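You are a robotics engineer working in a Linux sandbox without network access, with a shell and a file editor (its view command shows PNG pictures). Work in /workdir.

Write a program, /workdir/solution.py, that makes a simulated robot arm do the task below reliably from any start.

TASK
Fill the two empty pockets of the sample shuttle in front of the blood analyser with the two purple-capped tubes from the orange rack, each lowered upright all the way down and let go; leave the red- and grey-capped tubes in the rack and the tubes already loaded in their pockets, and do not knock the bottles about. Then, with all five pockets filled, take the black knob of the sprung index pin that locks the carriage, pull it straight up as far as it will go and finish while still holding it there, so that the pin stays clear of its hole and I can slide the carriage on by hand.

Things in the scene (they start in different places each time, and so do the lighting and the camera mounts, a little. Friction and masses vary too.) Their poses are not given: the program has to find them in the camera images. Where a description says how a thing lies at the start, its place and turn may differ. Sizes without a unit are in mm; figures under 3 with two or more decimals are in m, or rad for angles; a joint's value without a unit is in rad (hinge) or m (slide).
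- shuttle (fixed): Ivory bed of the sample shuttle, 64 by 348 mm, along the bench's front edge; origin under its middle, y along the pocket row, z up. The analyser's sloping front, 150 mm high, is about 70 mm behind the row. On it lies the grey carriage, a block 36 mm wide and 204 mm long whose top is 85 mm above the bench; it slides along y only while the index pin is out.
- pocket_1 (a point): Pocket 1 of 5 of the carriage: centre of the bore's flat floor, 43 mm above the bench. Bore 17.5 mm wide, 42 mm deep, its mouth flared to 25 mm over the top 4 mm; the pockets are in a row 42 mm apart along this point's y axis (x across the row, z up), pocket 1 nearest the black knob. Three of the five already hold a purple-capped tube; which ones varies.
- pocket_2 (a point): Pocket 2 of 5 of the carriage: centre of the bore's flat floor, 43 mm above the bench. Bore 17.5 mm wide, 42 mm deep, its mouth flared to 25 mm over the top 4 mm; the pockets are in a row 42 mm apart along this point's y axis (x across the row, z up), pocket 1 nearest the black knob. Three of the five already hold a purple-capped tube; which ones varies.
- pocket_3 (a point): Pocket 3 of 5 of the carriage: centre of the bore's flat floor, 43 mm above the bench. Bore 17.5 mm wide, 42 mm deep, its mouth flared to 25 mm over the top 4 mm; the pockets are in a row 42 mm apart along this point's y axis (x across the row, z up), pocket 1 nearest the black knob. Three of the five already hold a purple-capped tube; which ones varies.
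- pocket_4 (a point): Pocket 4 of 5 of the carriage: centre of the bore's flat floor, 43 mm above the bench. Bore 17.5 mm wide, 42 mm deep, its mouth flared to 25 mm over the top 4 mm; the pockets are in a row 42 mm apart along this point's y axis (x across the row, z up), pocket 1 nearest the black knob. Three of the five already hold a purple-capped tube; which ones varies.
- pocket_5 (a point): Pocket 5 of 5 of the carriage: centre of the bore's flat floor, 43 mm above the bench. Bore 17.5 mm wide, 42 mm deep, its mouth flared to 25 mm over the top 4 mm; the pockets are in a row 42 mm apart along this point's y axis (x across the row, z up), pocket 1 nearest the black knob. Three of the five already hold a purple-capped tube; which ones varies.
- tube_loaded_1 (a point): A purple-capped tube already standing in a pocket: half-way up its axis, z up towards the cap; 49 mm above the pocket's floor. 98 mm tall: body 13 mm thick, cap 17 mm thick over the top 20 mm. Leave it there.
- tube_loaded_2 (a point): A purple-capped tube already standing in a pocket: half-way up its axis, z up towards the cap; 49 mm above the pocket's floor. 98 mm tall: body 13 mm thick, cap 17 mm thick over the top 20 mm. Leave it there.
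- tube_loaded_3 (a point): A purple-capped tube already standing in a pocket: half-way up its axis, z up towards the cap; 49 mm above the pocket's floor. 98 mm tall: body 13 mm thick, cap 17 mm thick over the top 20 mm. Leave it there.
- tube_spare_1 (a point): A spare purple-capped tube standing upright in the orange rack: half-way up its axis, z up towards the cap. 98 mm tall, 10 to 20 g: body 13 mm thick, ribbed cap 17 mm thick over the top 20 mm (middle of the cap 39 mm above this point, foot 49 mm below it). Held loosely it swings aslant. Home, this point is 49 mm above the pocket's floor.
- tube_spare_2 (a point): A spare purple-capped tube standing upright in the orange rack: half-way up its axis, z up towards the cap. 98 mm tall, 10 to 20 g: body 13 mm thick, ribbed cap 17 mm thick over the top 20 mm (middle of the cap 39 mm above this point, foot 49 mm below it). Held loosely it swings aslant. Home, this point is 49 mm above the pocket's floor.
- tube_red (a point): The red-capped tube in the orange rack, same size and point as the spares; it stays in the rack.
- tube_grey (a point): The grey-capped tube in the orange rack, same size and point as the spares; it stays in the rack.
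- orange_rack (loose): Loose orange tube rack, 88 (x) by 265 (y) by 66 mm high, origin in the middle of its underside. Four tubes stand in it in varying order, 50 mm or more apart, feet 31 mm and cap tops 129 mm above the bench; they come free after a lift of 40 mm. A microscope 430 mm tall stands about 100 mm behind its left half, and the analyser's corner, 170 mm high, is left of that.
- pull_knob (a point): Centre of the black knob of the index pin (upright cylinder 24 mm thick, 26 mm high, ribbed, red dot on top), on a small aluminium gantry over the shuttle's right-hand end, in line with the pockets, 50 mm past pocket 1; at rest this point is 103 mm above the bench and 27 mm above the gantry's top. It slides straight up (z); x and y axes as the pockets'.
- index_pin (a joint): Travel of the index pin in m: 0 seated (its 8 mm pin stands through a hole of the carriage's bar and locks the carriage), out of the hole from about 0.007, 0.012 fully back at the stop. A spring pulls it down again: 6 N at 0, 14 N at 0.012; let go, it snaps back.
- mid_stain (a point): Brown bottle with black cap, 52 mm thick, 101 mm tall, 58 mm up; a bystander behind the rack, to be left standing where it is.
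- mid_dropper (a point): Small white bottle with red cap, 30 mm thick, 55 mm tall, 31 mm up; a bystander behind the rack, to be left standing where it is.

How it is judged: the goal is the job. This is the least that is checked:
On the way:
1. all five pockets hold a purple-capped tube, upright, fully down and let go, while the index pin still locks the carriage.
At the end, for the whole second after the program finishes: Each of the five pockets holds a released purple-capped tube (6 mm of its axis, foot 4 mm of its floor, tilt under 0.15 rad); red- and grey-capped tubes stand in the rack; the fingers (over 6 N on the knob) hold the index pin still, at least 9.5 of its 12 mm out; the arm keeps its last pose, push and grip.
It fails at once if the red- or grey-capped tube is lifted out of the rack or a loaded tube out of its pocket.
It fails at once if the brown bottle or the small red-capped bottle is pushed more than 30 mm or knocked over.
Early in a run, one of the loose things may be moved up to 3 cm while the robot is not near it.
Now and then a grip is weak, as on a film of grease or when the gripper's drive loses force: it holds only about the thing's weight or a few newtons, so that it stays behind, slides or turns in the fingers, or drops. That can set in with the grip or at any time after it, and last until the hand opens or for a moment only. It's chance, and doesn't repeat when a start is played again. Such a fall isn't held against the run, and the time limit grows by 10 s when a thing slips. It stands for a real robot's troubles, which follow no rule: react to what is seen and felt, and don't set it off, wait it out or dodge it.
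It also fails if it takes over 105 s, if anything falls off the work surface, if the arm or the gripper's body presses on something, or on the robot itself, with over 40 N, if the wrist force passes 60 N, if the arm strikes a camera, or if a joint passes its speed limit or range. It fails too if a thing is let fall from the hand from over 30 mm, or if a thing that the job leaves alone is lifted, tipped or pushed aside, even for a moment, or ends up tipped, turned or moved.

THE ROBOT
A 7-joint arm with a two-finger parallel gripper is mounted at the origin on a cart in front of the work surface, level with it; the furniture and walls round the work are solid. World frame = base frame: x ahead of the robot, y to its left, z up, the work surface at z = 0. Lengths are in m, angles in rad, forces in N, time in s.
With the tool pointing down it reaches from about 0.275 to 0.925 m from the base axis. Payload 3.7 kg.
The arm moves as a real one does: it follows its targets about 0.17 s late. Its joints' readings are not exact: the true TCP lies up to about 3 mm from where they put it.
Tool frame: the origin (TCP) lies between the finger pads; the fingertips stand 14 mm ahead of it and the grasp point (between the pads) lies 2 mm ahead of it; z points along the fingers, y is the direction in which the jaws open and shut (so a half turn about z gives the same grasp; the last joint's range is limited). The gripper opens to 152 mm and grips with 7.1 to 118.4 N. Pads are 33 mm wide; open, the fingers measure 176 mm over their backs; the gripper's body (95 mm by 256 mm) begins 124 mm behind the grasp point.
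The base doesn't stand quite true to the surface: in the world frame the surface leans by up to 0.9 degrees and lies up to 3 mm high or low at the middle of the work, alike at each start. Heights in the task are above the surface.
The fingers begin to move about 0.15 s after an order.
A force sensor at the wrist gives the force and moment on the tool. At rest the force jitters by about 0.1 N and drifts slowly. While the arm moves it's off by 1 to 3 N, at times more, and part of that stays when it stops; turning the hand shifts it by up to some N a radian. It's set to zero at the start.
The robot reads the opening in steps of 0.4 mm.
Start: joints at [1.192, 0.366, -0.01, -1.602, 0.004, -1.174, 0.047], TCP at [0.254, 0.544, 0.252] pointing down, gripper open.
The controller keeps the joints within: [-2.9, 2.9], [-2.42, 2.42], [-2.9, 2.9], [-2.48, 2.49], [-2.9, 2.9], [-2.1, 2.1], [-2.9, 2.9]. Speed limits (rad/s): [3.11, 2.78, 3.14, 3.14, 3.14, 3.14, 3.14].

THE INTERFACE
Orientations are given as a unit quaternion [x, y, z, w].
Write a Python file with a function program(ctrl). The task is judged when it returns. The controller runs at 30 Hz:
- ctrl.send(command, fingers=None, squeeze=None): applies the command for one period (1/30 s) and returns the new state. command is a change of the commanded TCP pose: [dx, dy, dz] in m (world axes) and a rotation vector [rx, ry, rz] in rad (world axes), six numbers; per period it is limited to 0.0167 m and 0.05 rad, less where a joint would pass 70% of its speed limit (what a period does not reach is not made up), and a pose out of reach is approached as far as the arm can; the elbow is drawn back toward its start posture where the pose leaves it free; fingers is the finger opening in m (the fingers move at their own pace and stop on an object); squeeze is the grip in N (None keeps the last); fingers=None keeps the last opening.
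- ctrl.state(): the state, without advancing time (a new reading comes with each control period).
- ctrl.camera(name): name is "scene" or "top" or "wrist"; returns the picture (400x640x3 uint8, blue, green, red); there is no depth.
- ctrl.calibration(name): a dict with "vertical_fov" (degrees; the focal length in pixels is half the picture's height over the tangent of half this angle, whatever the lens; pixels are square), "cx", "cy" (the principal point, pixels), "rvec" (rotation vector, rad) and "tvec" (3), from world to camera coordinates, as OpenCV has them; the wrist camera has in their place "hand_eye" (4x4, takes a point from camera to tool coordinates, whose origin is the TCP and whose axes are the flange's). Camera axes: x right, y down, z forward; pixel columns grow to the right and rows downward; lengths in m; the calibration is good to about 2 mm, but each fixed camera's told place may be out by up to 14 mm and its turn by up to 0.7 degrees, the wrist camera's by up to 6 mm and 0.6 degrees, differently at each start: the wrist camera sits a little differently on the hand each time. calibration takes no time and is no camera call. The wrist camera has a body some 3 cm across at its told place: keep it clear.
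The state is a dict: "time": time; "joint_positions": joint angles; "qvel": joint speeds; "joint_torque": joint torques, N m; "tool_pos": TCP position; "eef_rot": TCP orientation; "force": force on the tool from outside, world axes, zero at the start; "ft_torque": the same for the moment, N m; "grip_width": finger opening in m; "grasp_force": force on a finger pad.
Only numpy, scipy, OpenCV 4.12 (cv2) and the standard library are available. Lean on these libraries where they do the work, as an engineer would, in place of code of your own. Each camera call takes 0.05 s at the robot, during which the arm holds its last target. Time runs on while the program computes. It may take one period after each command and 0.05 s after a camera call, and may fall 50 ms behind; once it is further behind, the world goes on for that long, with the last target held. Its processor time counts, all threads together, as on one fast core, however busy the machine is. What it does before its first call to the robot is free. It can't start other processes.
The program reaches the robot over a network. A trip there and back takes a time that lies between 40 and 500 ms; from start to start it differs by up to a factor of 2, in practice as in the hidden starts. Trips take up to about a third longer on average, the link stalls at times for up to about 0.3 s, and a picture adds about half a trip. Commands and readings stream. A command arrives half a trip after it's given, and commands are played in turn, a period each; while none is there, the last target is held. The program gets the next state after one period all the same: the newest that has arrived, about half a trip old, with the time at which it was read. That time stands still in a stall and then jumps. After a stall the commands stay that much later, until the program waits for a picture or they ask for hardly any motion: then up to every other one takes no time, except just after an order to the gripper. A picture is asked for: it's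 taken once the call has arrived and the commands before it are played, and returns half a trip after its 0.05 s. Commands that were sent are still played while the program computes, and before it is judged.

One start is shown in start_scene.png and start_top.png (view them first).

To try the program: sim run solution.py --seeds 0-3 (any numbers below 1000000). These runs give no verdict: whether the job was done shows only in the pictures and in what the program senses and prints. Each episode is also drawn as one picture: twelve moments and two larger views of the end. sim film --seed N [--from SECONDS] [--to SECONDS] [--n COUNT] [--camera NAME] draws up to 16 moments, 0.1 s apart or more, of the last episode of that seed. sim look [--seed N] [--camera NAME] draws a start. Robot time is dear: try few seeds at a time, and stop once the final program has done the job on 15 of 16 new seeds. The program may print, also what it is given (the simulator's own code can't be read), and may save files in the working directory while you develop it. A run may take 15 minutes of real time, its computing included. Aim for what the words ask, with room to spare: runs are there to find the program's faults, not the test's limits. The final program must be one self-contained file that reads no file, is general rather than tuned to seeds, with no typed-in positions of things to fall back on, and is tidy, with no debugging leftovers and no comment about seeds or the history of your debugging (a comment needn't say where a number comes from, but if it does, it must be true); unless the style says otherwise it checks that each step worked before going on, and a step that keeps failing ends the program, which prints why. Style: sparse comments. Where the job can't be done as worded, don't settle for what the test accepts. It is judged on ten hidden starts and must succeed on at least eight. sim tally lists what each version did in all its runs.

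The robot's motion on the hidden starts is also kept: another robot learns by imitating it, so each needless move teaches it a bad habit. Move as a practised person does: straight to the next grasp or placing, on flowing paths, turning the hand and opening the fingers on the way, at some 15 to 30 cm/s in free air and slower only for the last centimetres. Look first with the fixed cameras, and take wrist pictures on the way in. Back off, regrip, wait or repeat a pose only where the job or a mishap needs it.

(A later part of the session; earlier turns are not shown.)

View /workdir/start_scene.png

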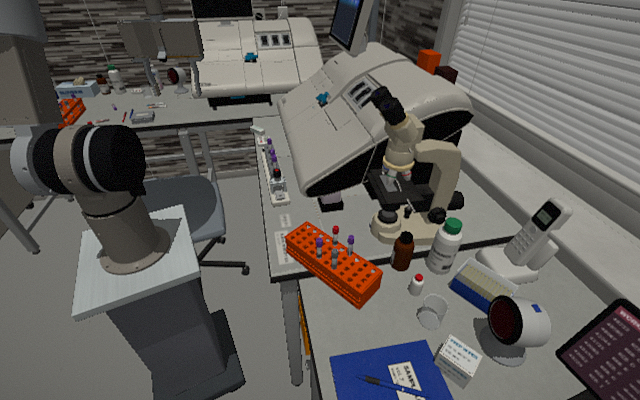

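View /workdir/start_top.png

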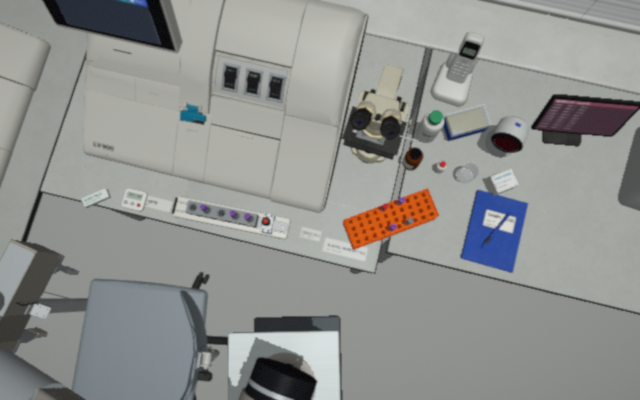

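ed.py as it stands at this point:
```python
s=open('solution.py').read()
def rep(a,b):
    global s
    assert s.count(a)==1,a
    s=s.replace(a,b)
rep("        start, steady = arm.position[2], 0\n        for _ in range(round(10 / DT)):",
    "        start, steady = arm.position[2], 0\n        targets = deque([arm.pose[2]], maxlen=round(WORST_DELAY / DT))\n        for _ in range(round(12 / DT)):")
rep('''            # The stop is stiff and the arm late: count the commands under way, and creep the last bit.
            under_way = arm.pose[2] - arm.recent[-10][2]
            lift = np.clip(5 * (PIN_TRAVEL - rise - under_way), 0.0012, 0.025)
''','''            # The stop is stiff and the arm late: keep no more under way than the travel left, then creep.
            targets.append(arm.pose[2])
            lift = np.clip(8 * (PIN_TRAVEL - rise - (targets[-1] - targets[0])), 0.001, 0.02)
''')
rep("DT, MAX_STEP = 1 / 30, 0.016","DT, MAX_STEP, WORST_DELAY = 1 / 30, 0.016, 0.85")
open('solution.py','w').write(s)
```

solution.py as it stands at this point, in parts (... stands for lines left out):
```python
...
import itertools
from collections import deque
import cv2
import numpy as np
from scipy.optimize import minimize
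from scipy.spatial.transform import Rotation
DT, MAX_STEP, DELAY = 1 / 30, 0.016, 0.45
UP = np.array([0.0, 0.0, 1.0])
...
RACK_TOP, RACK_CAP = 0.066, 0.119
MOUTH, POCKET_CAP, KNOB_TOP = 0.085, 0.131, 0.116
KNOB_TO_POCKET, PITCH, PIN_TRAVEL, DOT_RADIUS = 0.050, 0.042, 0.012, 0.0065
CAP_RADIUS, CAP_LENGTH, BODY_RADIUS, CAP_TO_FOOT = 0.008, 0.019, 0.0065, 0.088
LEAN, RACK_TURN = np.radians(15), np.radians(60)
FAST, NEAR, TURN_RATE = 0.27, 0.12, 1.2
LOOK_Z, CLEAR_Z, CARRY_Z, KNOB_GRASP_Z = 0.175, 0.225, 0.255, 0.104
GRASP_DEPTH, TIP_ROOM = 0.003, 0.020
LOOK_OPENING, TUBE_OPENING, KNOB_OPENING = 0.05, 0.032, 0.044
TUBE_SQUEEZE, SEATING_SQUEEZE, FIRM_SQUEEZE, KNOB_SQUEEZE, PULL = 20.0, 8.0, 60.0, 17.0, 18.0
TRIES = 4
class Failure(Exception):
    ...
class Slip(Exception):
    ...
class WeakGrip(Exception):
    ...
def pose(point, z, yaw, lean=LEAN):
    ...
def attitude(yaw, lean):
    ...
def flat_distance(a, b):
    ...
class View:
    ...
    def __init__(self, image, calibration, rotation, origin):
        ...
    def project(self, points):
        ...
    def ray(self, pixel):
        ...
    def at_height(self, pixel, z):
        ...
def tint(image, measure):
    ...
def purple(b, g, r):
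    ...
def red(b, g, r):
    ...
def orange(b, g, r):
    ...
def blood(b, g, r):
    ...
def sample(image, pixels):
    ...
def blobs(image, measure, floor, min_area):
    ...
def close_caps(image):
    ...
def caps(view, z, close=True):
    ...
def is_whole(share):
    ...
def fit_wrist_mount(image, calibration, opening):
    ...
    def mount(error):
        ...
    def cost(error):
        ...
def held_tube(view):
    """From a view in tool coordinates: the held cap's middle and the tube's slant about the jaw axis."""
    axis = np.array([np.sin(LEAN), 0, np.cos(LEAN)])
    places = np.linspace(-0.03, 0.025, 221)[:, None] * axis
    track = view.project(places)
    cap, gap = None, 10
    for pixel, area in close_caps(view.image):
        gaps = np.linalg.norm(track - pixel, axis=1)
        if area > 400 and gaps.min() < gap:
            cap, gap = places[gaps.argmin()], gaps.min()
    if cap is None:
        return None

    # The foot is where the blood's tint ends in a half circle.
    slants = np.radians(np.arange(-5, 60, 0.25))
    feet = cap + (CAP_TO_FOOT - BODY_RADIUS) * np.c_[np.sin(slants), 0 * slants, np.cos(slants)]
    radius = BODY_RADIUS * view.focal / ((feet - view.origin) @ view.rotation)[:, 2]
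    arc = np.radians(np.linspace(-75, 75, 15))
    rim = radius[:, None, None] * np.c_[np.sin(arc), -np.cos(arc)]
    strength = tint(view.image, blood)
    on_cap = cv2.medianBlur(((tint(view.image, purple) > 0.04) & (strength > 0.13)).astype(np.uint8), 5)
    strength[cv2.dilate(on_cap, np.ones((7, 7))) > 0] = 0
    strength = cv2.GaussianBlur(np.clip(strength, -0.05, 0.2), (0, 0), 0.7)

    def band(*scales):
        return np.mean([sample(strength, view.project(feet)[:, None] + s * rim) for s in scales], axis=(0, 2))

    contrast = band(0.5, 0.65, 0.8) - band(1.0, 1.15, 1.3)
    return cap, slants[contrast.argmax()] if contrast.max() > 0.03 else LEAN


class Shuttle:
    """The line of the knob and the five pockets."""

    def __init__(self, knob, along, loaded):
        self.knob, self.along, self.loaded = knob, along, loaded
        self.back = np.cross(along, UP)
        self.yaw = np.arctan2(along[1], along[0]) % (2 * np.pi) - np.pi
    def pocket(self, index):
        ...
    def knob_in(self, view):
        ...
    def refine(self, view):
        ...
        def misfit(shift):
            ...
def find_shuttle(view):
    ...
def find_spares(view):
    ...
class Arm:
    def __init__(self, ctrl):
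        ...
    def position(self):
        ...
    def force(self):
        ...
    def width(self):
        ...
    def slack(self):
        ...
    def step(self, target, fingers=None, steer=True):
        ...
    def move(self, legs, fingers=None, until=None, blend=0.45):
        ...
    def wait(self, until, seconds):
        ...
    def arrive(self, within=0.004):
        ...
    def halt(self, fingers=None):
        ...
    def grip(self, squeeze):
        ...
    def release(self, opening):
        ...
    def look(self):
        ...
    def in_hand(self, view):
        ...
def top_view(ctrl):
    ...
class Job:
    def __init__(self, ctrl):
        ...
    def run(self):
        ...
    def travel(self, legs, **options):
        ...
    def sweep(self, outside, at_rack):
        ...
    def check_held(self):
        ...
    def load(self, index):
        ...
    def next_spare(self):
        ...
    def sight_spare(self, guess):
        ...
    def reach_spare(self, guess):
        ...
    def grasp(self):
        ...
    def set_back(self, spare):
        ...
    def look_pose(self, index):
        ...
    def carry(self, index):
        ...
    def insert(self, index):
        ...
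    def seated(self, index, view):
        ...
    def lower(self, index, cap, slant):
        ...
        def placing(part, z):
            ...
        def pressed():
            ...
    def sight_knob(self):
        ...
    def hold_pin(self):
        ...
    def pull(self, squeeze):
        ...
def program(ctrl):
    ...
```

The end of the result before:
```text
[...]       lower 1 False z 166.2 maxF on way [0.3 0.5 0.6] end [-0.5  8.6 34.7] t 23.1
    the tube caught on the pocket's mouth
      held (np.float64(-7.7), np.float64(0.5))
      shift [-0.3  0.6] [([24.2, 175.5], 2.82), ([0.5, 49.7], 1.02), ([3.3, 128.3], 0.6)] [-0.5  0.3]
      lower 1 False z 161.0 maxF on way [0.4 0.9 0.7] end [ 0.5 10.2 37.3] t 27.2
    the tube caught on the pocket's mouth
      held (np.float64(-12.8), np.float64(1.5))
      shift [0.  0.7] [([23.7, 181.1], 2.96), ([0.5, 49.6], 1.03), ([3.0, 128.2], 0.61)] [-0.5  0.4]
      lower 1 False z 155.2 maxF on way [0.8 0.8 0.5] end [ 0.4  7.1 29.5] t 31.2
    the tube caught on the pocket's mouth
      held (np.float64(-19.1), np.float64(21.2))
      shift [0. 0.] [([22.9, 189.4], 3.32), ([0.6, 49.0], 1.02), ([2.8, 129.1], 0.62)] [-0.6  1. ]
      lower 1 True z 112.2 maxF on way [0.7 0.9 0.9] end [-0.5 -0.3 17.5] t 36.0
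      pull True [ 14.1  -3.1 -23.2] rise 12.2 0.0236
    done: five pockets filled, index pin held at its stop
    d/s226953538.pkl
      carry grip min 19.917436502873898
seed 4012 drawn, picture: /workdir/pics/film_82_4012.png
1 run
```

```bash
cd /workdir && cat > t_h.py <<'E'
import pickle,glob,numpy as np,cv2
from solution import *
_,P=pickle.load(open('d/s226953538.pkl','rb'))
rows=[]
for tag,im,cal,R,o,mount,st in P:
    if tag!='insert': continue
    v=View(im,cal,*mount); cap,sl=held_tube(v)
    a=im.copy()
    for s,c in ((sl,(0,255,0)),(LEAN,(255,0,0))):
        p=v.project(cap+(CAP_TO_FOOT-BODY_RADIUS)*np.array([np.sin(s),0,np.cos(s)])); cv2.circle(a,tuple(p.round().astype(int)),1,c,-1)
    t=np.clip(tint(im,blood)*800+60,0,255).astype(np.uint8)
    rows.append(np.vstack([cv2.resize(x[120:330,270:370],None,fx=2.5,fy=2.5,interpolation=cv2.INTER_CUBIC) for x in (a,cv2.cvtColor(t,8))]))
cv2.imwrite('h.png',np.hstack(rows))
E
python t_h.py
```

View /workdir/h.png

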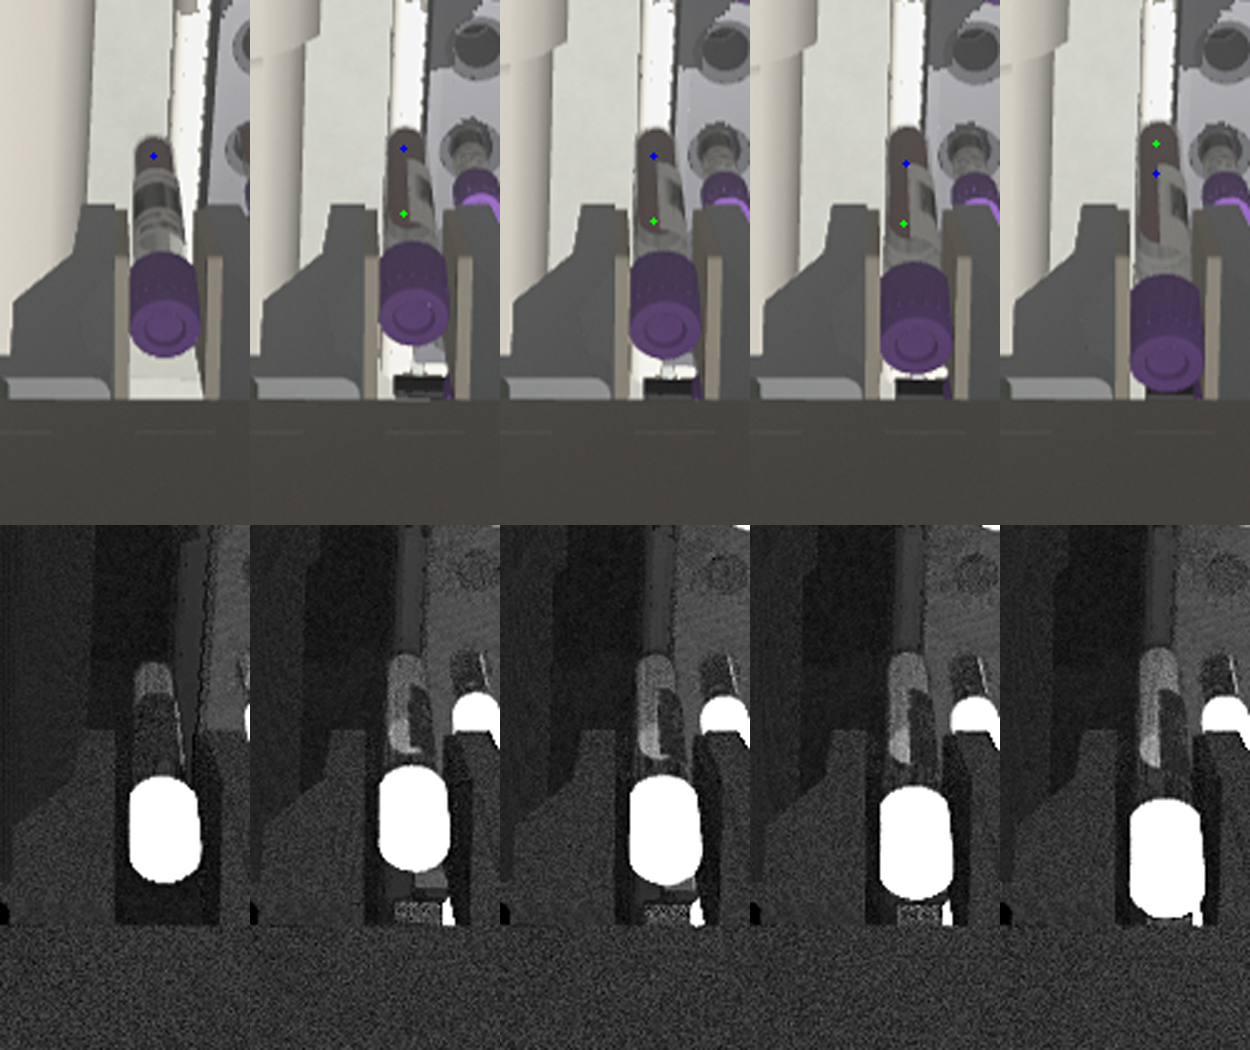

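```bash
cd /workdir && cat > t_h2.py <<'E'
import pickle,glob,numpy as np,cv2,os
from solution import *
if not os.path.exists('held.pkl'):
    S=[]
    for f in sorted(glob.glob('old/s*'))+sorted(glob.glob('d/s*')):
        _,P=pickle.load(open(f,'rb'))
        S+=[(f,im,cal,mount) for tag,im,cal,R,o,mount,st in P if tag=='insert']
    pickle.dump(S,open('held.pkl','wb'))
S=pickle.load(open('held.pkl','rb'))
from scipy.signal import find_peaks
for n,(f,im,cal,mount) in enumerate(S):
    view=View(im,cal,*mount); r=held_tube(view)
    if r is None: print(n,None); continue
    cap=r[0]
    slants = np.radians(np.arange(-5, 60, 0.25))
    feet = cap + (CAP_TO_FOOT - BODY_RADIUS) * np.c_[np.sin(slants), 0 * slants, np.cos(slants)]
    radius = BODY_RADIUS * view.focal / ((feet - view.origin) @ view.rotation)[:, 2]
    arc = np.radians(np.linspace(-75, 75, 15))
    rim = radius[:, None, None] * np.c_[np.sin(arc), -np.cos(arc)]
    strength = tint(view.image, blood)
    on_cap = cv2.medianBlur(((tint(view.image, purple) > 0.04) & (strength > 0.13)).astype(np.uint8), 5)
    strength[cv2.dilate(on_cap, np.ones((7, 7))) > 0] = 0
    strength = cv2.GaussianBlur(np.clip(strength, -0.05, 0.2), (0, 0), 0.7)
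    grey=cv2.cvtColor(im,cv2.COLOR_BGR2GRAY).astype(np.float32)
    def band(I,*scales): return np.mean([sample(I, view.project(feet)[:, None] + s * rim) for s in scales], axis=0)
    D=band(strength,.5,.65,.8)-band(strength,1,1.15,1.3)
    c=D.mean(1); q=np.percentile(D,30,axis=1)
    L=np.log((band(grey,1,1.15,1.3)+8)/(band(grey,.5,.65,.8)+8)).mean(1)
    def top(c,k=2):
        p=find_peaks(c,distance=12)[0]; p=p[np.argsort(-c[p])][:k]; return ' '.join('%5.1f:%.3f'%(np.degrees(slants[i]),c[i]) for i in p)
    print(n,'mean',top(c),'| p30',top(q),'| xL',top(np.clip(c,0,1)*np.clip(L,0,2)))
E
python t_h2.py
```

```text
0 mean  15.0:0.118  -4.8:0.009 | p30  15.0:0.114  31.0:0.004 | xL  15.0:0.104   4.2:0.001
1 None
2 mean  14.8:0.068   4.8:0.015 | p30  14.8:0.062   4.2:0.011 | xL  14.8:0.031   4.8:0.008
3 None
4 mean  14.8:0.077   4.8:0.012 | p30  14.8:0.073  -4.5:0.015 | xL  15.0:0.051   4.8:0.006
5 None
6 mean  15.0:0.109   5.5:0.014 | p30  15.0:0.098   6.0:0.009 | xL  15.0:0.093   5.2:0.007
7 None
8 mean  14.8:0.093  -4.2:0.025 | p30  15.0:0.084   4.5:0.014 | xL  15.0:0.067   5.0:0.010
9 None
10 mean  15.0:0.100  34.0:0.005 | p30  15.0:0.099  11.8:0.017 | xL  15.0:0.080
11 None
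12 mean  15.0:0.108   4.8:0.013 | p30  15.0:0.108   4.2:0.007 | xL  15.2:0.087   4.8:0.008
13 None
14 mean  14.8:0.068   4.8:0.015 | p30  14.8:0.062   4.2:0.011 | xL  14.8:0.031   4.8:0.008
15 mean  52.5:0.008  43.5:0.005 | p30  52.2:0.008  43.2:0.004 | xL  43.8:0.001   3.2:0.000
16 mean  15.0:0.076  -4.8:0.033 | p30  14.8:0.075  -4.5:0.016 | xL  15.0:0.051   4.8:0.005
17 mean  39.0:0.007  31.0:0.005 | p30  38.5:0.003  -4.5:0.001 | xL  39.0:0.001   3.2:0.000
18 mean  15.0:0.109   5.5:0.014 | p30  15.0:0.098   6.0:0.009 | xL  15.0:0.093   5.2:0.007
19 mean  36.2:0.015  49.2:0.010 | p30  51.2:0.004  14.3:0.002 | xL  46.2:0.000  14.3:0.000
20 mean  15.0:0.103  -4.5:0.029 | p30  15.0:0.099  -4.0:0.012 | xL  15.0:0.079   5.2:0.012
21 mean  51.2:0.010  47.2:0.004 | p30  -4.8:0.007  49.8:0.003 | xL  46.8:0.000   2.5:0.000
22 mean  15.0:0.100  34.0:0.005 | p30  15.0:0.099  11.8:0.017 | xL  15.0:0.080
23 mean  39.5:0.010   5.2:0.010 | p30  40.5:0.007  19.0:0.004 | xL  39.8:0.007  18.8:0.001
24 mean  12.5:0.140   2.8:0.016 | p30  12.2:0.136   2.5:0.011 | xL  12.5:0.127   3.0:0.010
25 mean  28.5:0.007  49.2:0.007 | p30  49.5:0.004  36.2:0.004 | xL  28.2:0.002  36.2:0.001
26 mean  15.0:0.118  -4.8:0.009 | p30  15.0:0.114  31.0:0.004 | xL  15.0:0.104   4.2:0.001
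27 mean   2.2:0.014  38.8:0.013 | p30  41.0:0.006  36.8:0.006 | xL  38.2:0.003   1.2:0.001
28 mean  14.8:0.115   4.8:0.016 | p30  14.8:0.114   4.5:0.010 | xL  14.8:0.096   5.0:0.006
29 mean  29.5:0.020  38.5:0.007 | p30  30.0:0.013  39.2:0.001 | xL  29.0:0.007  38.2:0.002
30 mean  14.0:0.081   1.5:0.024 | p30  13.8:0.075  10.2:0.010 | xL  14.0:0.065   4.8:0.005
31 mean  14.3:0.098  58.2:0.008 | p30  14.0:0.094  11.0:0.004 | xL  14.5:0.085   4.5:0.001
32 mean  14.8:0.093   5.2:0.013 | p30  15.0:0.095   4.5:0.008 | xL  15.0:0.082   5.2:0.008
33 mean  14.8:0.093  -3.7:0.051 | p30  15.2:0.088  -3.5:0.019 | xL  15.0:0.072   5.0:0.004
34 mean  14.8:0.117   5.5:0.015 | p30  14.5:0.115   5.8:0.011 | xL  14.8:0.102   5.5:0.010
35 mean  15.0:0.116   4.5:0.029 | p30  14.8:0.115   3.7:0.015 | xL  15.0:0.101   5.0:0.007
36 mean  13.5:0.061  -4.5:0.047 | p30  12.0:0.037  -4.5:0.019 | xL  13.8:0.045  -4.5:0.007
37 mean  15.0:0.083   5.0:0.009 | p30  14.8:0.074   5.0:0.004 | xL  15.0:0.069   5.0:0.005
38 mean  14.0:0.074  -1.5:0.017 | p30  14.0:0.078  -4.8:0.014 | xL  13.8:0.027   4.8:0.003
39 mean  14.5:0.067   4.2:0.011 | p30  14.3:0.062   4.0:0.008 | xL  14.3:0.030   4.5:0.006
40 mean  14.5:0.108   5.0:0.016 | p30  14.3:0.102   5.0:0.014 | xL  14.5:0.056   5.0:0.010
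41 mean  15.2:0.085  -3.5:0.038 | p30  15.0:0.080  -3.2:0.009 | xL  15.0:0.041   5.2:0.005
42 mean  14.8:0.134   4.5:0.016 | p30  14.8:0.133   4.0:0.014 | xL  14.8:0.117   4.5:0.009
43 mean  15.2:0.124   4.5:0.017 | p30  15.2:0.125  11.5:0.019 | xL  15.5:0.113   5.0:0.011
44 mean  15.2:0.095   5.2:0.045 | p30  15.5:0.084  12.0:0.015 | xL  15.0:0.027   5.0:0.008
45 mean  15.5:0.123  -4.0:0.033 | p30  15.5:0.121   4.5:0.019 | xL  15.5:0.071   5.2:0.018
46 mean  14.0:0.095  -0.2:0.075 | p30  14.3:0.086   0.2:0.039 | xL  14.3:0.063  -3.0:0.011
47 mean  16.2:0.054  -4.5:0.010 | p30  16.8:0.051  -4.2:0.008 | xL  16.2:0.038   6.2:0.002
48 mean  14.8:0.104   3.0:0.036 | p30  14.8:0.118   2.5:0.021 | xL  14.8:0.026  11.0:0.011
49 mean  15.0:0.059  -4.5:0.006 | p30  15.0:0.058  12.0:0.011 | xL  15.2:0.043   5.2:0.002
50 mean  14.5:0.045   4.5:0.008 | p30  14.8:0.039  11.8:0.016 | xL  14.8:0.030  11.5:0.005
51 mean   3.5:0.043  -3.5:0.018 | p30   3.7:0.038  -3.7:0.016 | xL   3.7:0.025  -2.8:0.002
52 mean  14.3:0.099  -0.2:0.075 | p30  14.8:0.088   0.2:0.042 | xL  14.3:0.068  -2.5:0.009
53 mean  15.5:0.105  -0.8:0.085 | p30  15.5:0.093  -0.2:0.063 | xL  15.5:0.061  -1.5:0.021
54 mean  15.2:0.115   4.8:0.025 | p30  15.2:0.113  11.5:0.017 | xL  15.2:0.083   5.0:0.016
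55 mean  14.0:0.113  10.8:0.062 | p30  13.5:0.112  10.2:0.024 | xL  14.0:0.087   4.5:0.005
56 mean  13.5:0.111   1.5:0.035 | p30  13.2:0.115  10.0:0.025 | xL  13.5:0.086   4.2:0.004
57 mean  14.8:0.127   4.8:0.024 | p30  14.8:0.116   5.0:0.019 | xL  14.8:0.107   4.8:0.019
58 mean  14.5:0.098  -3.7:0.038 | p30  14.3:0.088  -3.7:0.013 | xL  14.3:0.058   5.8:0.004
59 mean  14.0:0.108  -4.0:0.042 | p30  13.5:0.093  -4.0:0.022 | xL  14.0:0.123  -4.0:0.003
60 mean  14.3:0.106   5.0:0.023 | p30  14.3:0.114   5.0:0.021 | xL  14.5:0.091   5.0:0.016
61 mean  14.8:0.056   4.5:0.007 | p30  15.0:0.053   3.7:0.003 | xL  14.8:0.037   4.8:0.001
62 mean  28.0:0.064  22.0:0.021 | p30  27.8:0.062  24.8:0.007 | xL  28.0:0.038  22.0:0.004
63 mean  14.3:0.106   4.8:0.005 | p30  14.3:0.105  -4.5:0.025 | xL  14.5:0.064   4.8:0.003
64 mean  15.0:0.110   5.0:0.011 | p30  15.0:0.107   5.2:0.010 | xL  15.0:0.073   5.2:0.006
65 mean  14.8:0.048  19.8:0.008 | p30  13.8:0.036  -4.5:0.013 | xL  14.8:0.024  11.5:0.006
66 mean  14.8:0.064   3.0:0.039 | p30  14.5:0.061   3.0:0.038 | xL  14.8:0.042   4.0:0.006
67 mean  14.8:0.048  19.8:0.008 | p30  13.8:0.036  -4.5:0.013 | xL  14.8:0.024  11.5:0.006
68 mean  14.5:0.065   3.0:0.040 | p30  14.5:0.065   3.0:0.043 | xL  14.8:0.042   3.5:0.006
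69 mean  14.3:0.106   4.8:0.005 | p30  14.3:0.105  -4.5:0.025 | xL  14.5:0.064   4.8:0.003
70 mean  15.0:0.113   5.0:0.016 | p30  15.2:0.110   5.0:0.015 | xL  15.0:0.076   5.2:0.008
71 mean  14.0:0.053  19.8:0.008 | p30  13.0:0.038  -4.5:0.011 | xL  14.0:0.031  32.5:0.000
72 mean  14.3:0.067   3.0:0.037 | p30  14.3:0.064   2.8:0.038 | xL  14.3:0.043   4.2:0.006
73 mean  14.8:0.048  19.8:0.008 | p30  13.8:0.036  -4.5:0.013 | xL  14.8:0.024  11.5:0.006
74 mean  14.8:0.064   3.0:0.039 | p30  14.5:0.061   3.0:0.038 | xL  14.8:0.042   4.0:0.006
75 mean  14.3:0.106   4.8:0.005 | p30  14.3:0.105  -4.5:0.025 | xL  14.5:0.064   4.8:0.003
76 mean  15.0:0.113   5.0:0.016 | p30  15.2:0.110   5.0:0.015 | xL  15.0:0.076   5.2:0.008
77 mean  14.8:0.048  19.8:0.008 | p30  13.8:0.036  -4.5:0.013 | xL  14.8:0.024  11.5:0.006
78 mean  14.5:0.065   3.0:0.040 | p30  14.5:0.065   3.0:0.043 | xL  14.8:0.042   3.5:0.006
79 mean  14.3:0.106   4.8:0.005 | p30  14.3:0.105  -4.5:0.025 | xL  14.5:0.064   4.8:0.003
80 mean  15.0:0.110   5.0:0.011 | p30  15.0:0.107   5.2:0.010 | xL  15.0:0.073   5.2:0.006
81 mean  14.3:0.100   4.2:0.015 | p30  14.3:0.083   4.2:0.013 | xL  14.3:0.086   4.2:0.011
82 mean  14.5:0.064  -4.5:0.032 | p30  15.2:0.045  57.7:0.004 | xL  14.5:0.035   4.5:0.004
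83 mean  14.8:0.098  -4.0:0.036 | p30  14.5:0.089  -3.7:0.017 | xL  14.5:0.061   5.8:0.004
84 mean  13.2:0.104   4.5:0.014 | p30  13.0:0.088   4.5:0.008 | xL  13.2:0.099   4.5:0.010
85 mean  14.8:0.087   5.0:0.015 | p30  14.5:0.077  11.0:0.015 | xL  14.8:0.044   5.0:0.010
86 mean  14.8:0.120  -4.8:0.029 | p30  15.0:0.117   4.2:0.017 | xL  15.0:0.079   4.8:0.013
87 mean  14.5:0.103  -3.2:0.041 | p30  14.5:0.073  -3.7:0.026 | xL  14.5:0.062  -3.5:0.007
88 mean  15.0:0.108   5.2:0.015 | p30  15.0:0.089   5.2:0.010 | xL  15.0:0.065   5.2:0.009
89 mean  14.8:0.087   5.0:0.015 | p30  14.5:0.077  11.0:0.015 | xL  14.8:0.044   5.0:0.010
90 mean  15.0:0.119  -4.8:0.031 | p30  15.0:0.117  -4.8:0.013 | xL  15.0:0.079   4.8:0.010
91 mean  14.5:0.056   1.5:0.003 | p30  14.5:0.050  11.0:0.005 | xL  14.5:0.047   1.8:0.000
92 mean   0.5:0.050  -3.2:0.047 | p30  15.0:0.046  -3.0:0.030 | xL  15.0:0.034  -3.2:0.010
93 mean   0.5:0.055  16.2:0.046 | p30  16.2:0.044   1.0:0.032 | xL  16.2:0.037   0.0:0.008
94 mean   1.5:0.052  18.5:0.052 | p30  18.5:0.055   1.8:0.034 | xL  18.5:0.040   0.5:0.009
95 mean  21.2:0.054   2.8:0.050 | p30  21.0:0.047   2.8:0.021 | xL  21.5:0.040   1.8:0.008
```

```bash
cd /workdir && cat > ed.py <<'E'
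s=open('solution.py').read()
old=s[s.index("    def band(*scales):"):s.index("class Shuttle:")]
s=s.replace(old,'''    brightness = np.log(view.image.mean(axis=2, dtype=np.float32) + 8)

    def inside_less_outside(image):
        rings = [sample(image, view.project(feet)[:, None] + s * rim) for s in (0.5, 0.65, 0.8, 1.0, 1.15, 1.3)]
        return np.mean(rings[:3], axis=0) - np.mean(rings[3:], axis=0)

    darker = np.clip(-inside_less_outside(brightness).mean(axis=1), 0, 1)
    contrast = np.percentile(inside_less_outside(strength), 30, axis=1) * (0.2 + darker)
    return cap, slants[contrast.argmax()] if contrast.max() > 0.015 else LEAN


''')
s=s.replace("# The foot is where the blood's tint ends in a half circle.","# The foot is where the blood's dark tint ends all round a half circle.")
open('solution.py','w').write(s)
E
python ed.py; cat > t_h3.py <<'E'
import pickle,numpy as np,re,time
from scipy.signal import find_peaks
src=open('solution.py').read().replace("    return cap, slants[contrast.argmax()] if","    global C; C=contrast,slants\n    return cap, slants[contrast.argmax()] if")
exec(src)
for n,(f,im,cal,mount) in enumerate(pickle.load(open('held.pkl','rb'))):
    t=time.time(); r=held_tube(View(im,cal,*mount)); t=time.time()-t
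    if r is None: continue
    c,sl=C; p=find_peaks(c,distance=12)[0]; p=p[np.argsort(-c[p])][:2]
    print(n,'%.1f (%.3f, x%.1f)'%(np.degrees(r[1]),c[p[0]],c[p[0]]/max(c[p[-1]],1e-3)),end=' | ')
print(t)
E
python t_h3.py
```

```text
0 15.0 (0.122, x109.6) | 2 14.8 (0.040, x5.5) | 4 14.8 (0.062, x9.8) | 6 15.0 (0.103, x16.3) | 8 15.0 (0.077, x7.5) | 10 15.0 (0.100, x11.1) | 12 15.0 (0.107, x18.1) | 14 14.8 (0.040, x5.5) | 15 15.0 (0.002, x1.2) | 16 15.0 (0.065, x15.2) | 17 15.0 (0.001, x1.0) | 18 15.0 (0.103, x16.3) | 19 15.0 (0.001, x0.8) | 20 15.0 (0.095, x9.9) | 21 15.0 (0.001, x1.4) | 22 15.0 (0.100, x11.1) | 23 15.0 (0.007, x4.0) | 24 12.5 (0.145, x17.5) | 25 15.0 (0.003, x2.1) | 26 15.0 (0.122, x109.6) | 27 15.0 (0.003, x1.6) | 28 14.8 (0.116, x23.9) | 29 15.0 (0.005, x5.5) | 30 13.8 (0.071, x37.3) | 31 14.3 (0.098, x49.0) | 32 15.0 (0.101, x17.6) | 33 15.2 (0.087, x17.8) | 34 14.8 (0.122, x13.7) | 35 15.0 (0.121, x18.4) | 36 13.5 (0.032, x5.2) | 37 14.8 (0.073, x27.6) | 38 14.0 (0.043, x25.5) | 39 14.3 (0.040, x7.0) | 40 14.5 (0.071, x6.1) | 41 15.0 (0.055, x22.0) | 42 14.8 (0.142, x14.0) | 43 15.5 (0.136, x14.7) | 44 15.2 (0.038, x6.0) | 45 15.5 (0.093, x5.1) | 46 14.3 (0.075, x9.5) | 47 16.8 (0.045, x20.7) | 48 15.2 (0.049, x11.2) | 49 15.0 (0.054, x10.3) | 50 14.8 (0.034, x5.3) | 51 3.7 (0.030, x6.9) | 52 14.8 (0.078, x8.8) | 53 15.5 (0.071, x2.7) | 54 15.2 (0.102, x8.7) | 55 14.0 (0.101, x9.1) | 56 13.2 (0.110, x9.1) | 57 14.8 (0.120, x6.6) | 58 14.3 (0.069, x21.2) | 59 13.5 (0.112, x20.2) | 60 14.3 (0.117, x6.2) | 61 15.0 (0.045, x45.3) | 62 28.0 (0.048, x17.7) | 63 14.3 (0.082, x12.3) | 64 15.0 (0.092, x11.9) | 65 14.3 (0.022, x5.4) | 66 14.5 (0.050, x4.1) | 67 14.3 (0.022, x5.4) | 68 14.5 (0.055, x3.9) | 69 14.3 (0.082, x12.3) | 70 15.2 (0.094, x8.9) | 71 13.8 (0.029, x7.6) | 72 14.3 (0.053, x4.3) | 73 14.3 (0.022, x5.4) | 74 14.5 (0.050, x4.1) | 75 14.3 (0.082, x12.3) | 76 15.2 (0.094, x8.9) | 77 14.3 (0.022, x5.4) | 78 14.5 (0.055, x3.9) | 79 14.3 (0.082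, x12.3) | 80 15.0 (0.092, x11.9) | 81 14.3 (0.087, x7.3) | 82 14.8 (0.032, x15.1) | 83 14.5 (0.070, x17.8) | 84 13.0 (0.097, x13.0) | 85 14.5 (0.053, x5.2) | 86 15.0 (0.099, x7.0) | 87 14.5 (0.059, x6.3) | 88 15.0 (0.071, x8.6) | 89 14.5 (0.053, x5.2) | 90 15.0 (0.099, x9.1) | 91 14.5 (0.052, x51.6) | 92 15.0 (0.043, x3.6) | 93 16.2 (0.043, x4.3) | 94 18.5 (0.053, x4.7) | 95 21.2 (0.043, x6.5) | 0.028321266174316406
```

```bash
cd /workdir && sed -n '/^def held_tube/,/^class Shuttle/p' solution.py; sim run solution.py --seeds 4012,5000-5007
```

```text
def held_tube(view):
    """From a view in tool coordinates: the held cap's middle and the tube's slant about the jaw axis."""
    axis = np.array([np.sin(LEAN), 0, np.cos(LEAN)])
    places = np.linspace(-0.03, 0.025, 221)[:, None] * axis
    track = view.project(places)
    cap, gap = None, 10
    for pixel, area in close_caps(view.image):
        gaps = np.linalg.norm(track - pixel, axis=1)
        if area > 400 and gaps.min() < gap:
            cap, gap = places[gaps.argmin()], gaps.min()
    if cap is None:
        return None

    # The foot is where the blood's dark tint ends all round a half circle.
    slants = np.radians(np.arange(-5, 60, 0.25))
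    feet = cap + (CAP_TO_FOOT - BODY_RADIUS) * np.c_[np.sin(slants), 0 * slants, np.cos(slants)]
    radius = BODY_RADIUS * view.focal / ((feet - view.origin) @ view.rotation)[:, 2]
    arc = np.radians(np.linspace(-75, 75, 15))
    rim = radius[:, None, None] * np.c_[np.sin(arc), -np.cos(arc)]
    strength = tint(view.image, blood)
    on_cap = cv2.medianBlur(((tint(view.image, purple) > 0.04) & (strength > 0.13)).astype(np.uint8), 5)
    strength[cv2.dilate(on_cap, np.ones((7, 7))) > 0] = 0
    strength = cv2.GaussianBlur(np.clip(strength, -0.05, 0.2), (0, 0), 0.7)

    brightness = np.log(view.image.mean(axis=2, dtype=np.float32) + 8)

    def inside_less_outside(image):
        rings = [sample(image, view.project(feet)[:, None] + s * rim) for s in (0.5, 0.65, 0.8, 1.0, 1.15, 1.3)]
        return np.mean(rings[:3], axis=0) - np.mean(rings[3:], axis=0)

    darker = np.clip(-inside_less_outside(brightness).mean(axis=1), 0, 1)
    contrast = np.percentile(inside_less_outside(strength), 30, axis=1) * (0.2 + darker)
    return cap, slants[contrast.argmax()] if contrast.max() > 0.015 else LEAN


class Shuttle:
seed 4012: ran (33.5 s)
  peaks (forces smoothed over 0.04 s; joint_speed as a share of its limit): {'wrist_N': 31.21, 'joint_speed': 0.25}
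  printed:
    done: five pockets filled, index pin held at its stop
seed 5000: ran (31.97 s, 0.05 s of it while the program computed)
  peaks (forces smoothed over 0.04 s; joint_speed as a share of its limit): {'wrist_N': 32.26, 'joint_speed': 0.27}
  printed:
    done: five pockets filled, index pin held at its stop
seed 5001: ran (34.68 s, 0.16 s of it while the program computed)
  peaks (forces smoothed over 0.04 s; joint_speed as a share of its limit): {'wrist_N': 30.88, 'joint_speed': 0.25}
  printed:
    done: five pockets filled, index pin held at its stop
seed 5002: ran (33.15 s)
  peaks (forces smoothed over 0.04 s; joint_speed as a share of its limit): {'wrist_N': 30.75, 'joint_speed': 0.25}
  printed:
    done: five pockets filled, index pin held at its stop
seed 5003: ran (33.22 s)
  peaks (forces smoothed over 0.04 s; joint_speed as a share of its limit): {'wrist_N': 32.93, 'joint_speed': 0.27}
  printed:
    done: five pockets filled, index pin held at its stop
seed 5004: ran (33.75 s)
  peaks (forces smoothed over 0.04 s; joint_speed as a share of its limit): {'wrist_N': 29.55, 'joint_speed': 0.26}
  printed:
    done: five pockets filled, index pin held at its stop
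seed 5005: ran (32.92 s)
  peaks (forces smoothed over 0.04 s; joint_speed as a share of its limit): {'wrist_N': 32.64, 'joint_speed': 0.28}
  printed:
    the grip is weak: setting the tube back to take it again
    done: five pockets filled, index pin held at its stop
seed 5006: ran (31.82 s, 0.05 s of it while the program computed)
  peaks (forces smoothed over 0.04 s; joint_speed as a share of its limit): {'wrist_N': 32.59, 'joint_speed': 0.28}
  printed:
    done: five pockets filled, index pin held at its stop
seed 5007: ran (35.32 s, 0.12 s of it while the program computed)
  peaks (forces smoothed over 0.04 s; joint_speed as a share of its limit): {'wrist_N': 31.97, 'joint_speed': 0.26}
  printed:
    done: five pockets filled, index pin held at its stop
seed 4012 drawn, picture: /workdir/pics/film_91_4012.png
seed 5000 drawn, picture: /workdir/pics/film_91_5000.png
seed 5001 drawn, picture: /workdir/pics/film_91_5001.png
seed 5002 drawn, picture: /workdir/pics/film_91_5002.png
seed 5003 drawn, picture: /workdir/pics/film_91_5003.png
seed 5004 drawn, picture: /workdir/pics/film_91_5004.png
seed 5005 drawn, picture: /workdir/pics/film_91_5005.png
seed 5006 drawn, picture: /workdir/pics/film_91_5006.png
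seed 5007 drawn, picture: /workdir/pics/film_91_5007.png
9 run
```

```bash
cd /workdir && sim run solution.py --seeds 5008-5015
```

```text
seed 5008: ran (34.47 s)
  peaks (forces smoothed over 0.04 s; joint_speed as a share of its limit): {'wrist_N': 33.53, 'joint_speed': 0.25}
  printed:
    done: five pockets filled, index pin held at its stop
seed 5009: ran (33.78 s)
  peaks (forces smoothed over 0.04 s; joint_speed as a share of its limit): {'wrist_N': 31.59, 'joint_speed': 0.26}
  printed:
    done: five pockets filled, index pin held at its stop
seed 5010: ran (33.02 s)
  peaks (forces smoothed over 0.04 s; joint_speed as a share of its limit): {'wrist_N': 32.44, 'joint_speed': 0.26}
  printed:
    done: five pockets filled, index pin held at its stop
seed 5011: ran (34.9 s)
  peaks (forces smoothed over 0.04 s; joint_speed as a share of its limit): {'wrist_N': 29.92, 'joint_speed': 0.26}
  printed:
    done: five pockets filled, index pin held at its stop
seed 5012: ran (35.16 s, 0.06 s of it while the program computed)
  peaks (forces smoothed over 0.04 s; joint_speed as a share of its limit): {'wrist_N': 31.29, 'joint_speed': 0.25}
  printed:
    done: five pockets filled, index pin held at its stop
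seed 5013: ran (33.73 s)
  peaks (forces smoothed over 0.04 s; joint_speed as a share of its limit): {'wrist_N': 27.52, 'joint_speed': 0.24}
  printed:
    done: five pockets filled, index pin held at its stop
seed 5014: ran (33.4 s, 0.07 s of it while the program computed)
  peaks (forces smoothed over 0.04 s; joint_speed as a share of its limit): {'wrist_N': 33.68, 'joint_speed': 0.3}
  printed:
    done: five pockets filled, index pin held at its stop
seed 5015: ran (34.13 s, 0.1 s of it while the program computed)
  peaks (forces smoothed over 0.04 s; joint_speed as a share of its limit): {'wrist_N': 34.53, 'joint_speed': 0.28}
  printed:
    done: five pockets filled, index pin held at its stop
seed 5008 drawn, picture: /workdir/pics/film_99_5008.png
seed 5009 drawn, picture: /workdir/pics/film_99_5009.png
seed 5010 drawn, picture: /workdir/pics/film_99_5010.png
seed 5011 drawn, picture: /workdir/pics/film_99_5011.png
seed 5012 drawn, picture: /workdir/pics/film_99_5012.png
seed 5013 drawn, picture: /workdir/pics/film_99_5013.png
seed 5014 drawn, picture: /workdir/pics/film_99_5014.png
seed 5015 drawn, picture: /workdir/pics/film_99_5015.png
8 run
```

```bash
cd /workdir && python - <<'E'
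import cv2,glob,numpy as np
fs=sorted(glob.glob('pics/film_9[19]_50*.png'),key=lambda f:f[-8:])
T=[]
for f in fs:
    im=cv2.imread(f); t=cv2.resize(im[790:1020,740:1120],None,fx=1.15,fy=1.15); cv2.putText(t,f[-8:-4],(4,18),0,.6,(0,0,255),2); T.append(t)
cv2.imwrite('m.png',np.vstack([np.hstack(T[i:i+4]) for i in range(0,16,4)]))
E
sim film --seed 5005 --from 5 --to 32.9 --n 16 --camera wrist; sim tally | tail -30; python -m pyflakes solution.py 2>&1 | head; awk 'length>120' solution.py; wc -l solution.py
```

View /workdir/m.png

```text
picture: /workdir/pics/part_4_5005.png
versions 1-13: 51 runs
version 14, dev.py: 2 runs, on seeds 2003,3006; peak wrist force 61 N, highest fall 0 mm, largest shift of a thing to be left alone 0 mm
version 15, dev.py: 2 runs, on seeds 2003,3006; peak wrist force 61 N, highest fall 0 mm, largest shift of a thing to be left alone 0 mm
version 16, i3.py: 1 runs, on seeds 2003; peak wrist force 60 N, highest fall 0 mm, largest shift of a thing to be left alone 0 mm
version 17, i.py: 2 runs, on seeds 2003,3006; peak wrist force 49 N, highest fall 0 mm, largest shift of a thing to be left alone 0 mm
version 18, i.py: 2 runs, on seeds 2003,3006; peak wrist force 43 N, highest fall 0 mm, largest shift of a thing to be left alone 0 mm
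version 19, i.py: 1 runs, on seeds 3001; peak wrist force 44 N, highest fall 0 mm, largest shift of a thing to be left alone 0 mm
version 20, j.py: 1 runs, on seeds 2005; peak wrist force 29 N, highest fall 0 mm, largest shift of a thing to be left alone 0 mm
version 21, dev.py: 2 runs, on seeds 3002,3004; peak wrist force 37 N, highest fall 0 mm, largest shift of a thing to be left alone 0 mm
version 22, dev.py: 1 runs, on seeds 3004; peak wrist force 30 N, highest fall 0 mm, largest shift of a thing to be left alone 0 mm
version 23, solution.py: 16 runs, on seeds 4000-4015; peak wrist force 39 N, highest fall 0 mm, largest shift of a thing to be left alone 0 mm
version 24, dev.py: 1 runs, on seeds 4012; peak wrist force 39 N, highest fall 0 mm, largest shift of a thing to be left alone 0 mm
version 25, solution.py as it stands: 17 runs, on seeds 4012,5000-5015; peak wrist force 34 N, highest fall 1 mm, largest shift of a thing to be left alone 0 mm
651 solution.py
```

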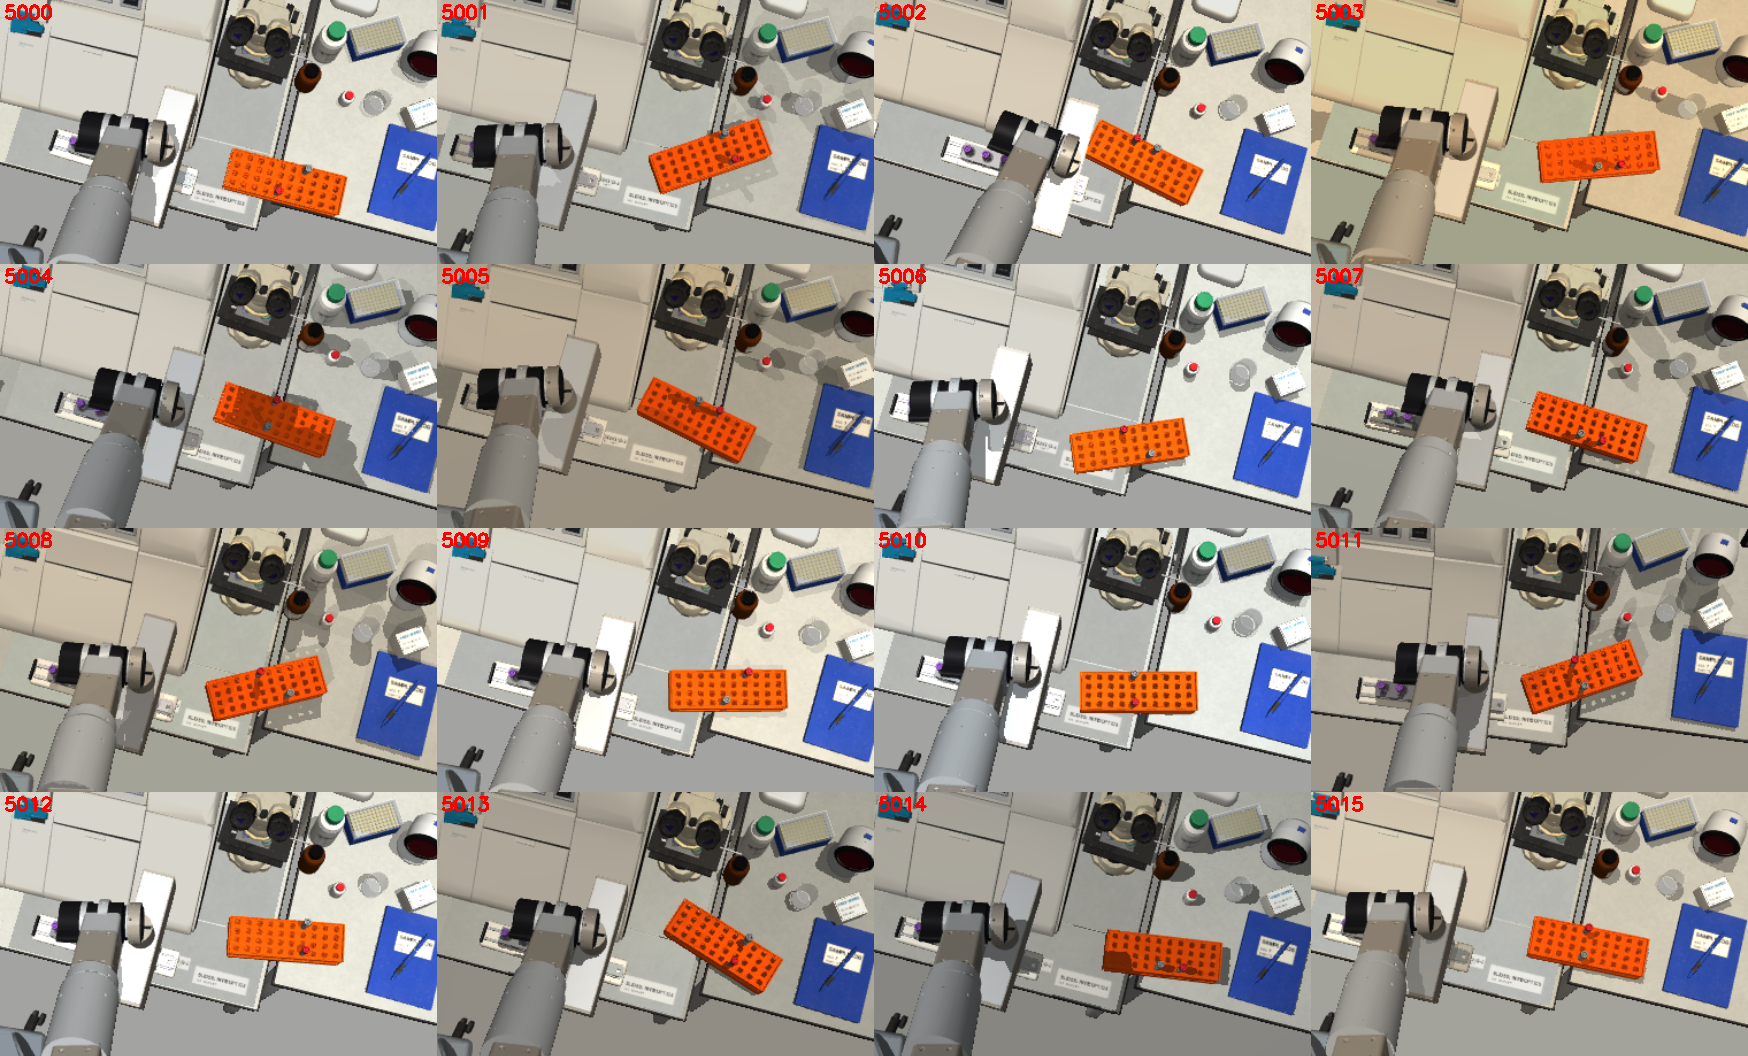

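View /workdir/pics/part_4_5005.png

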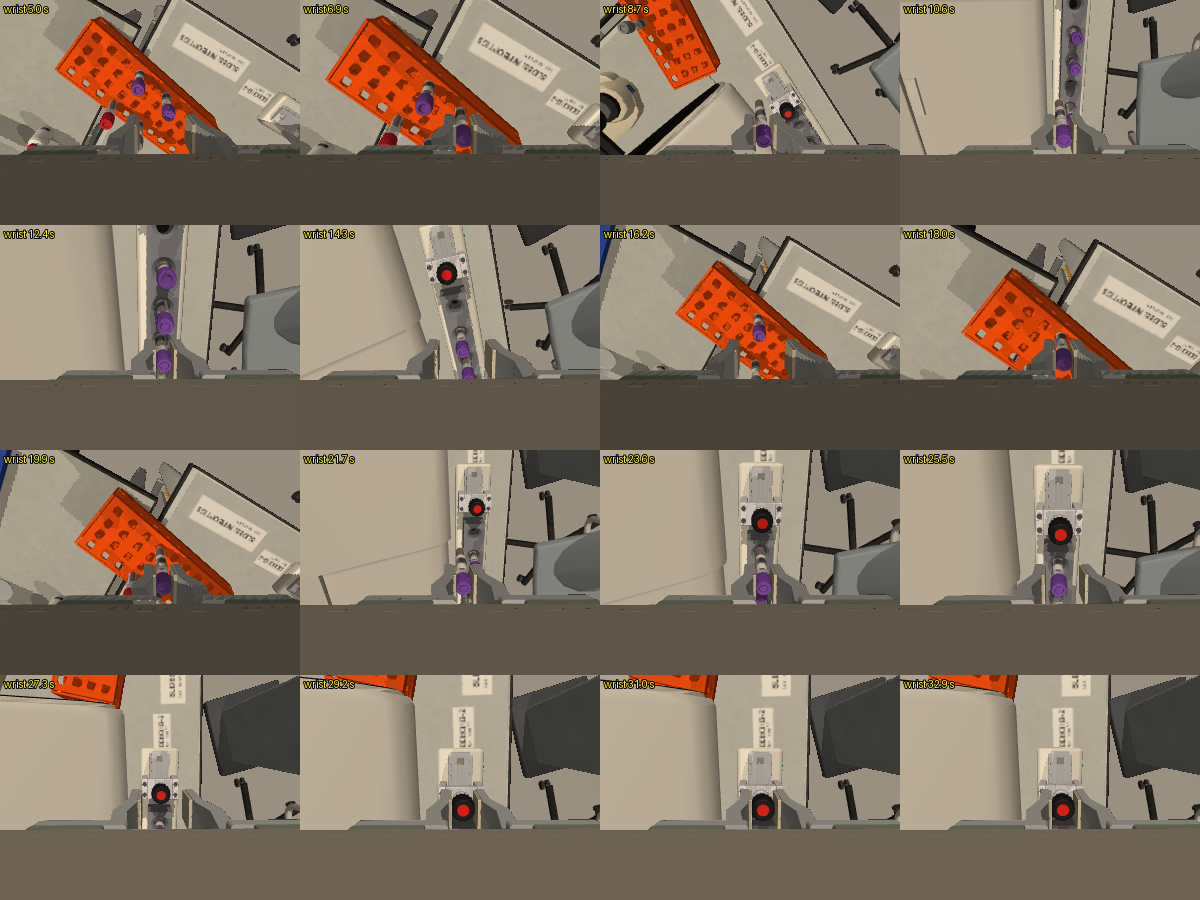

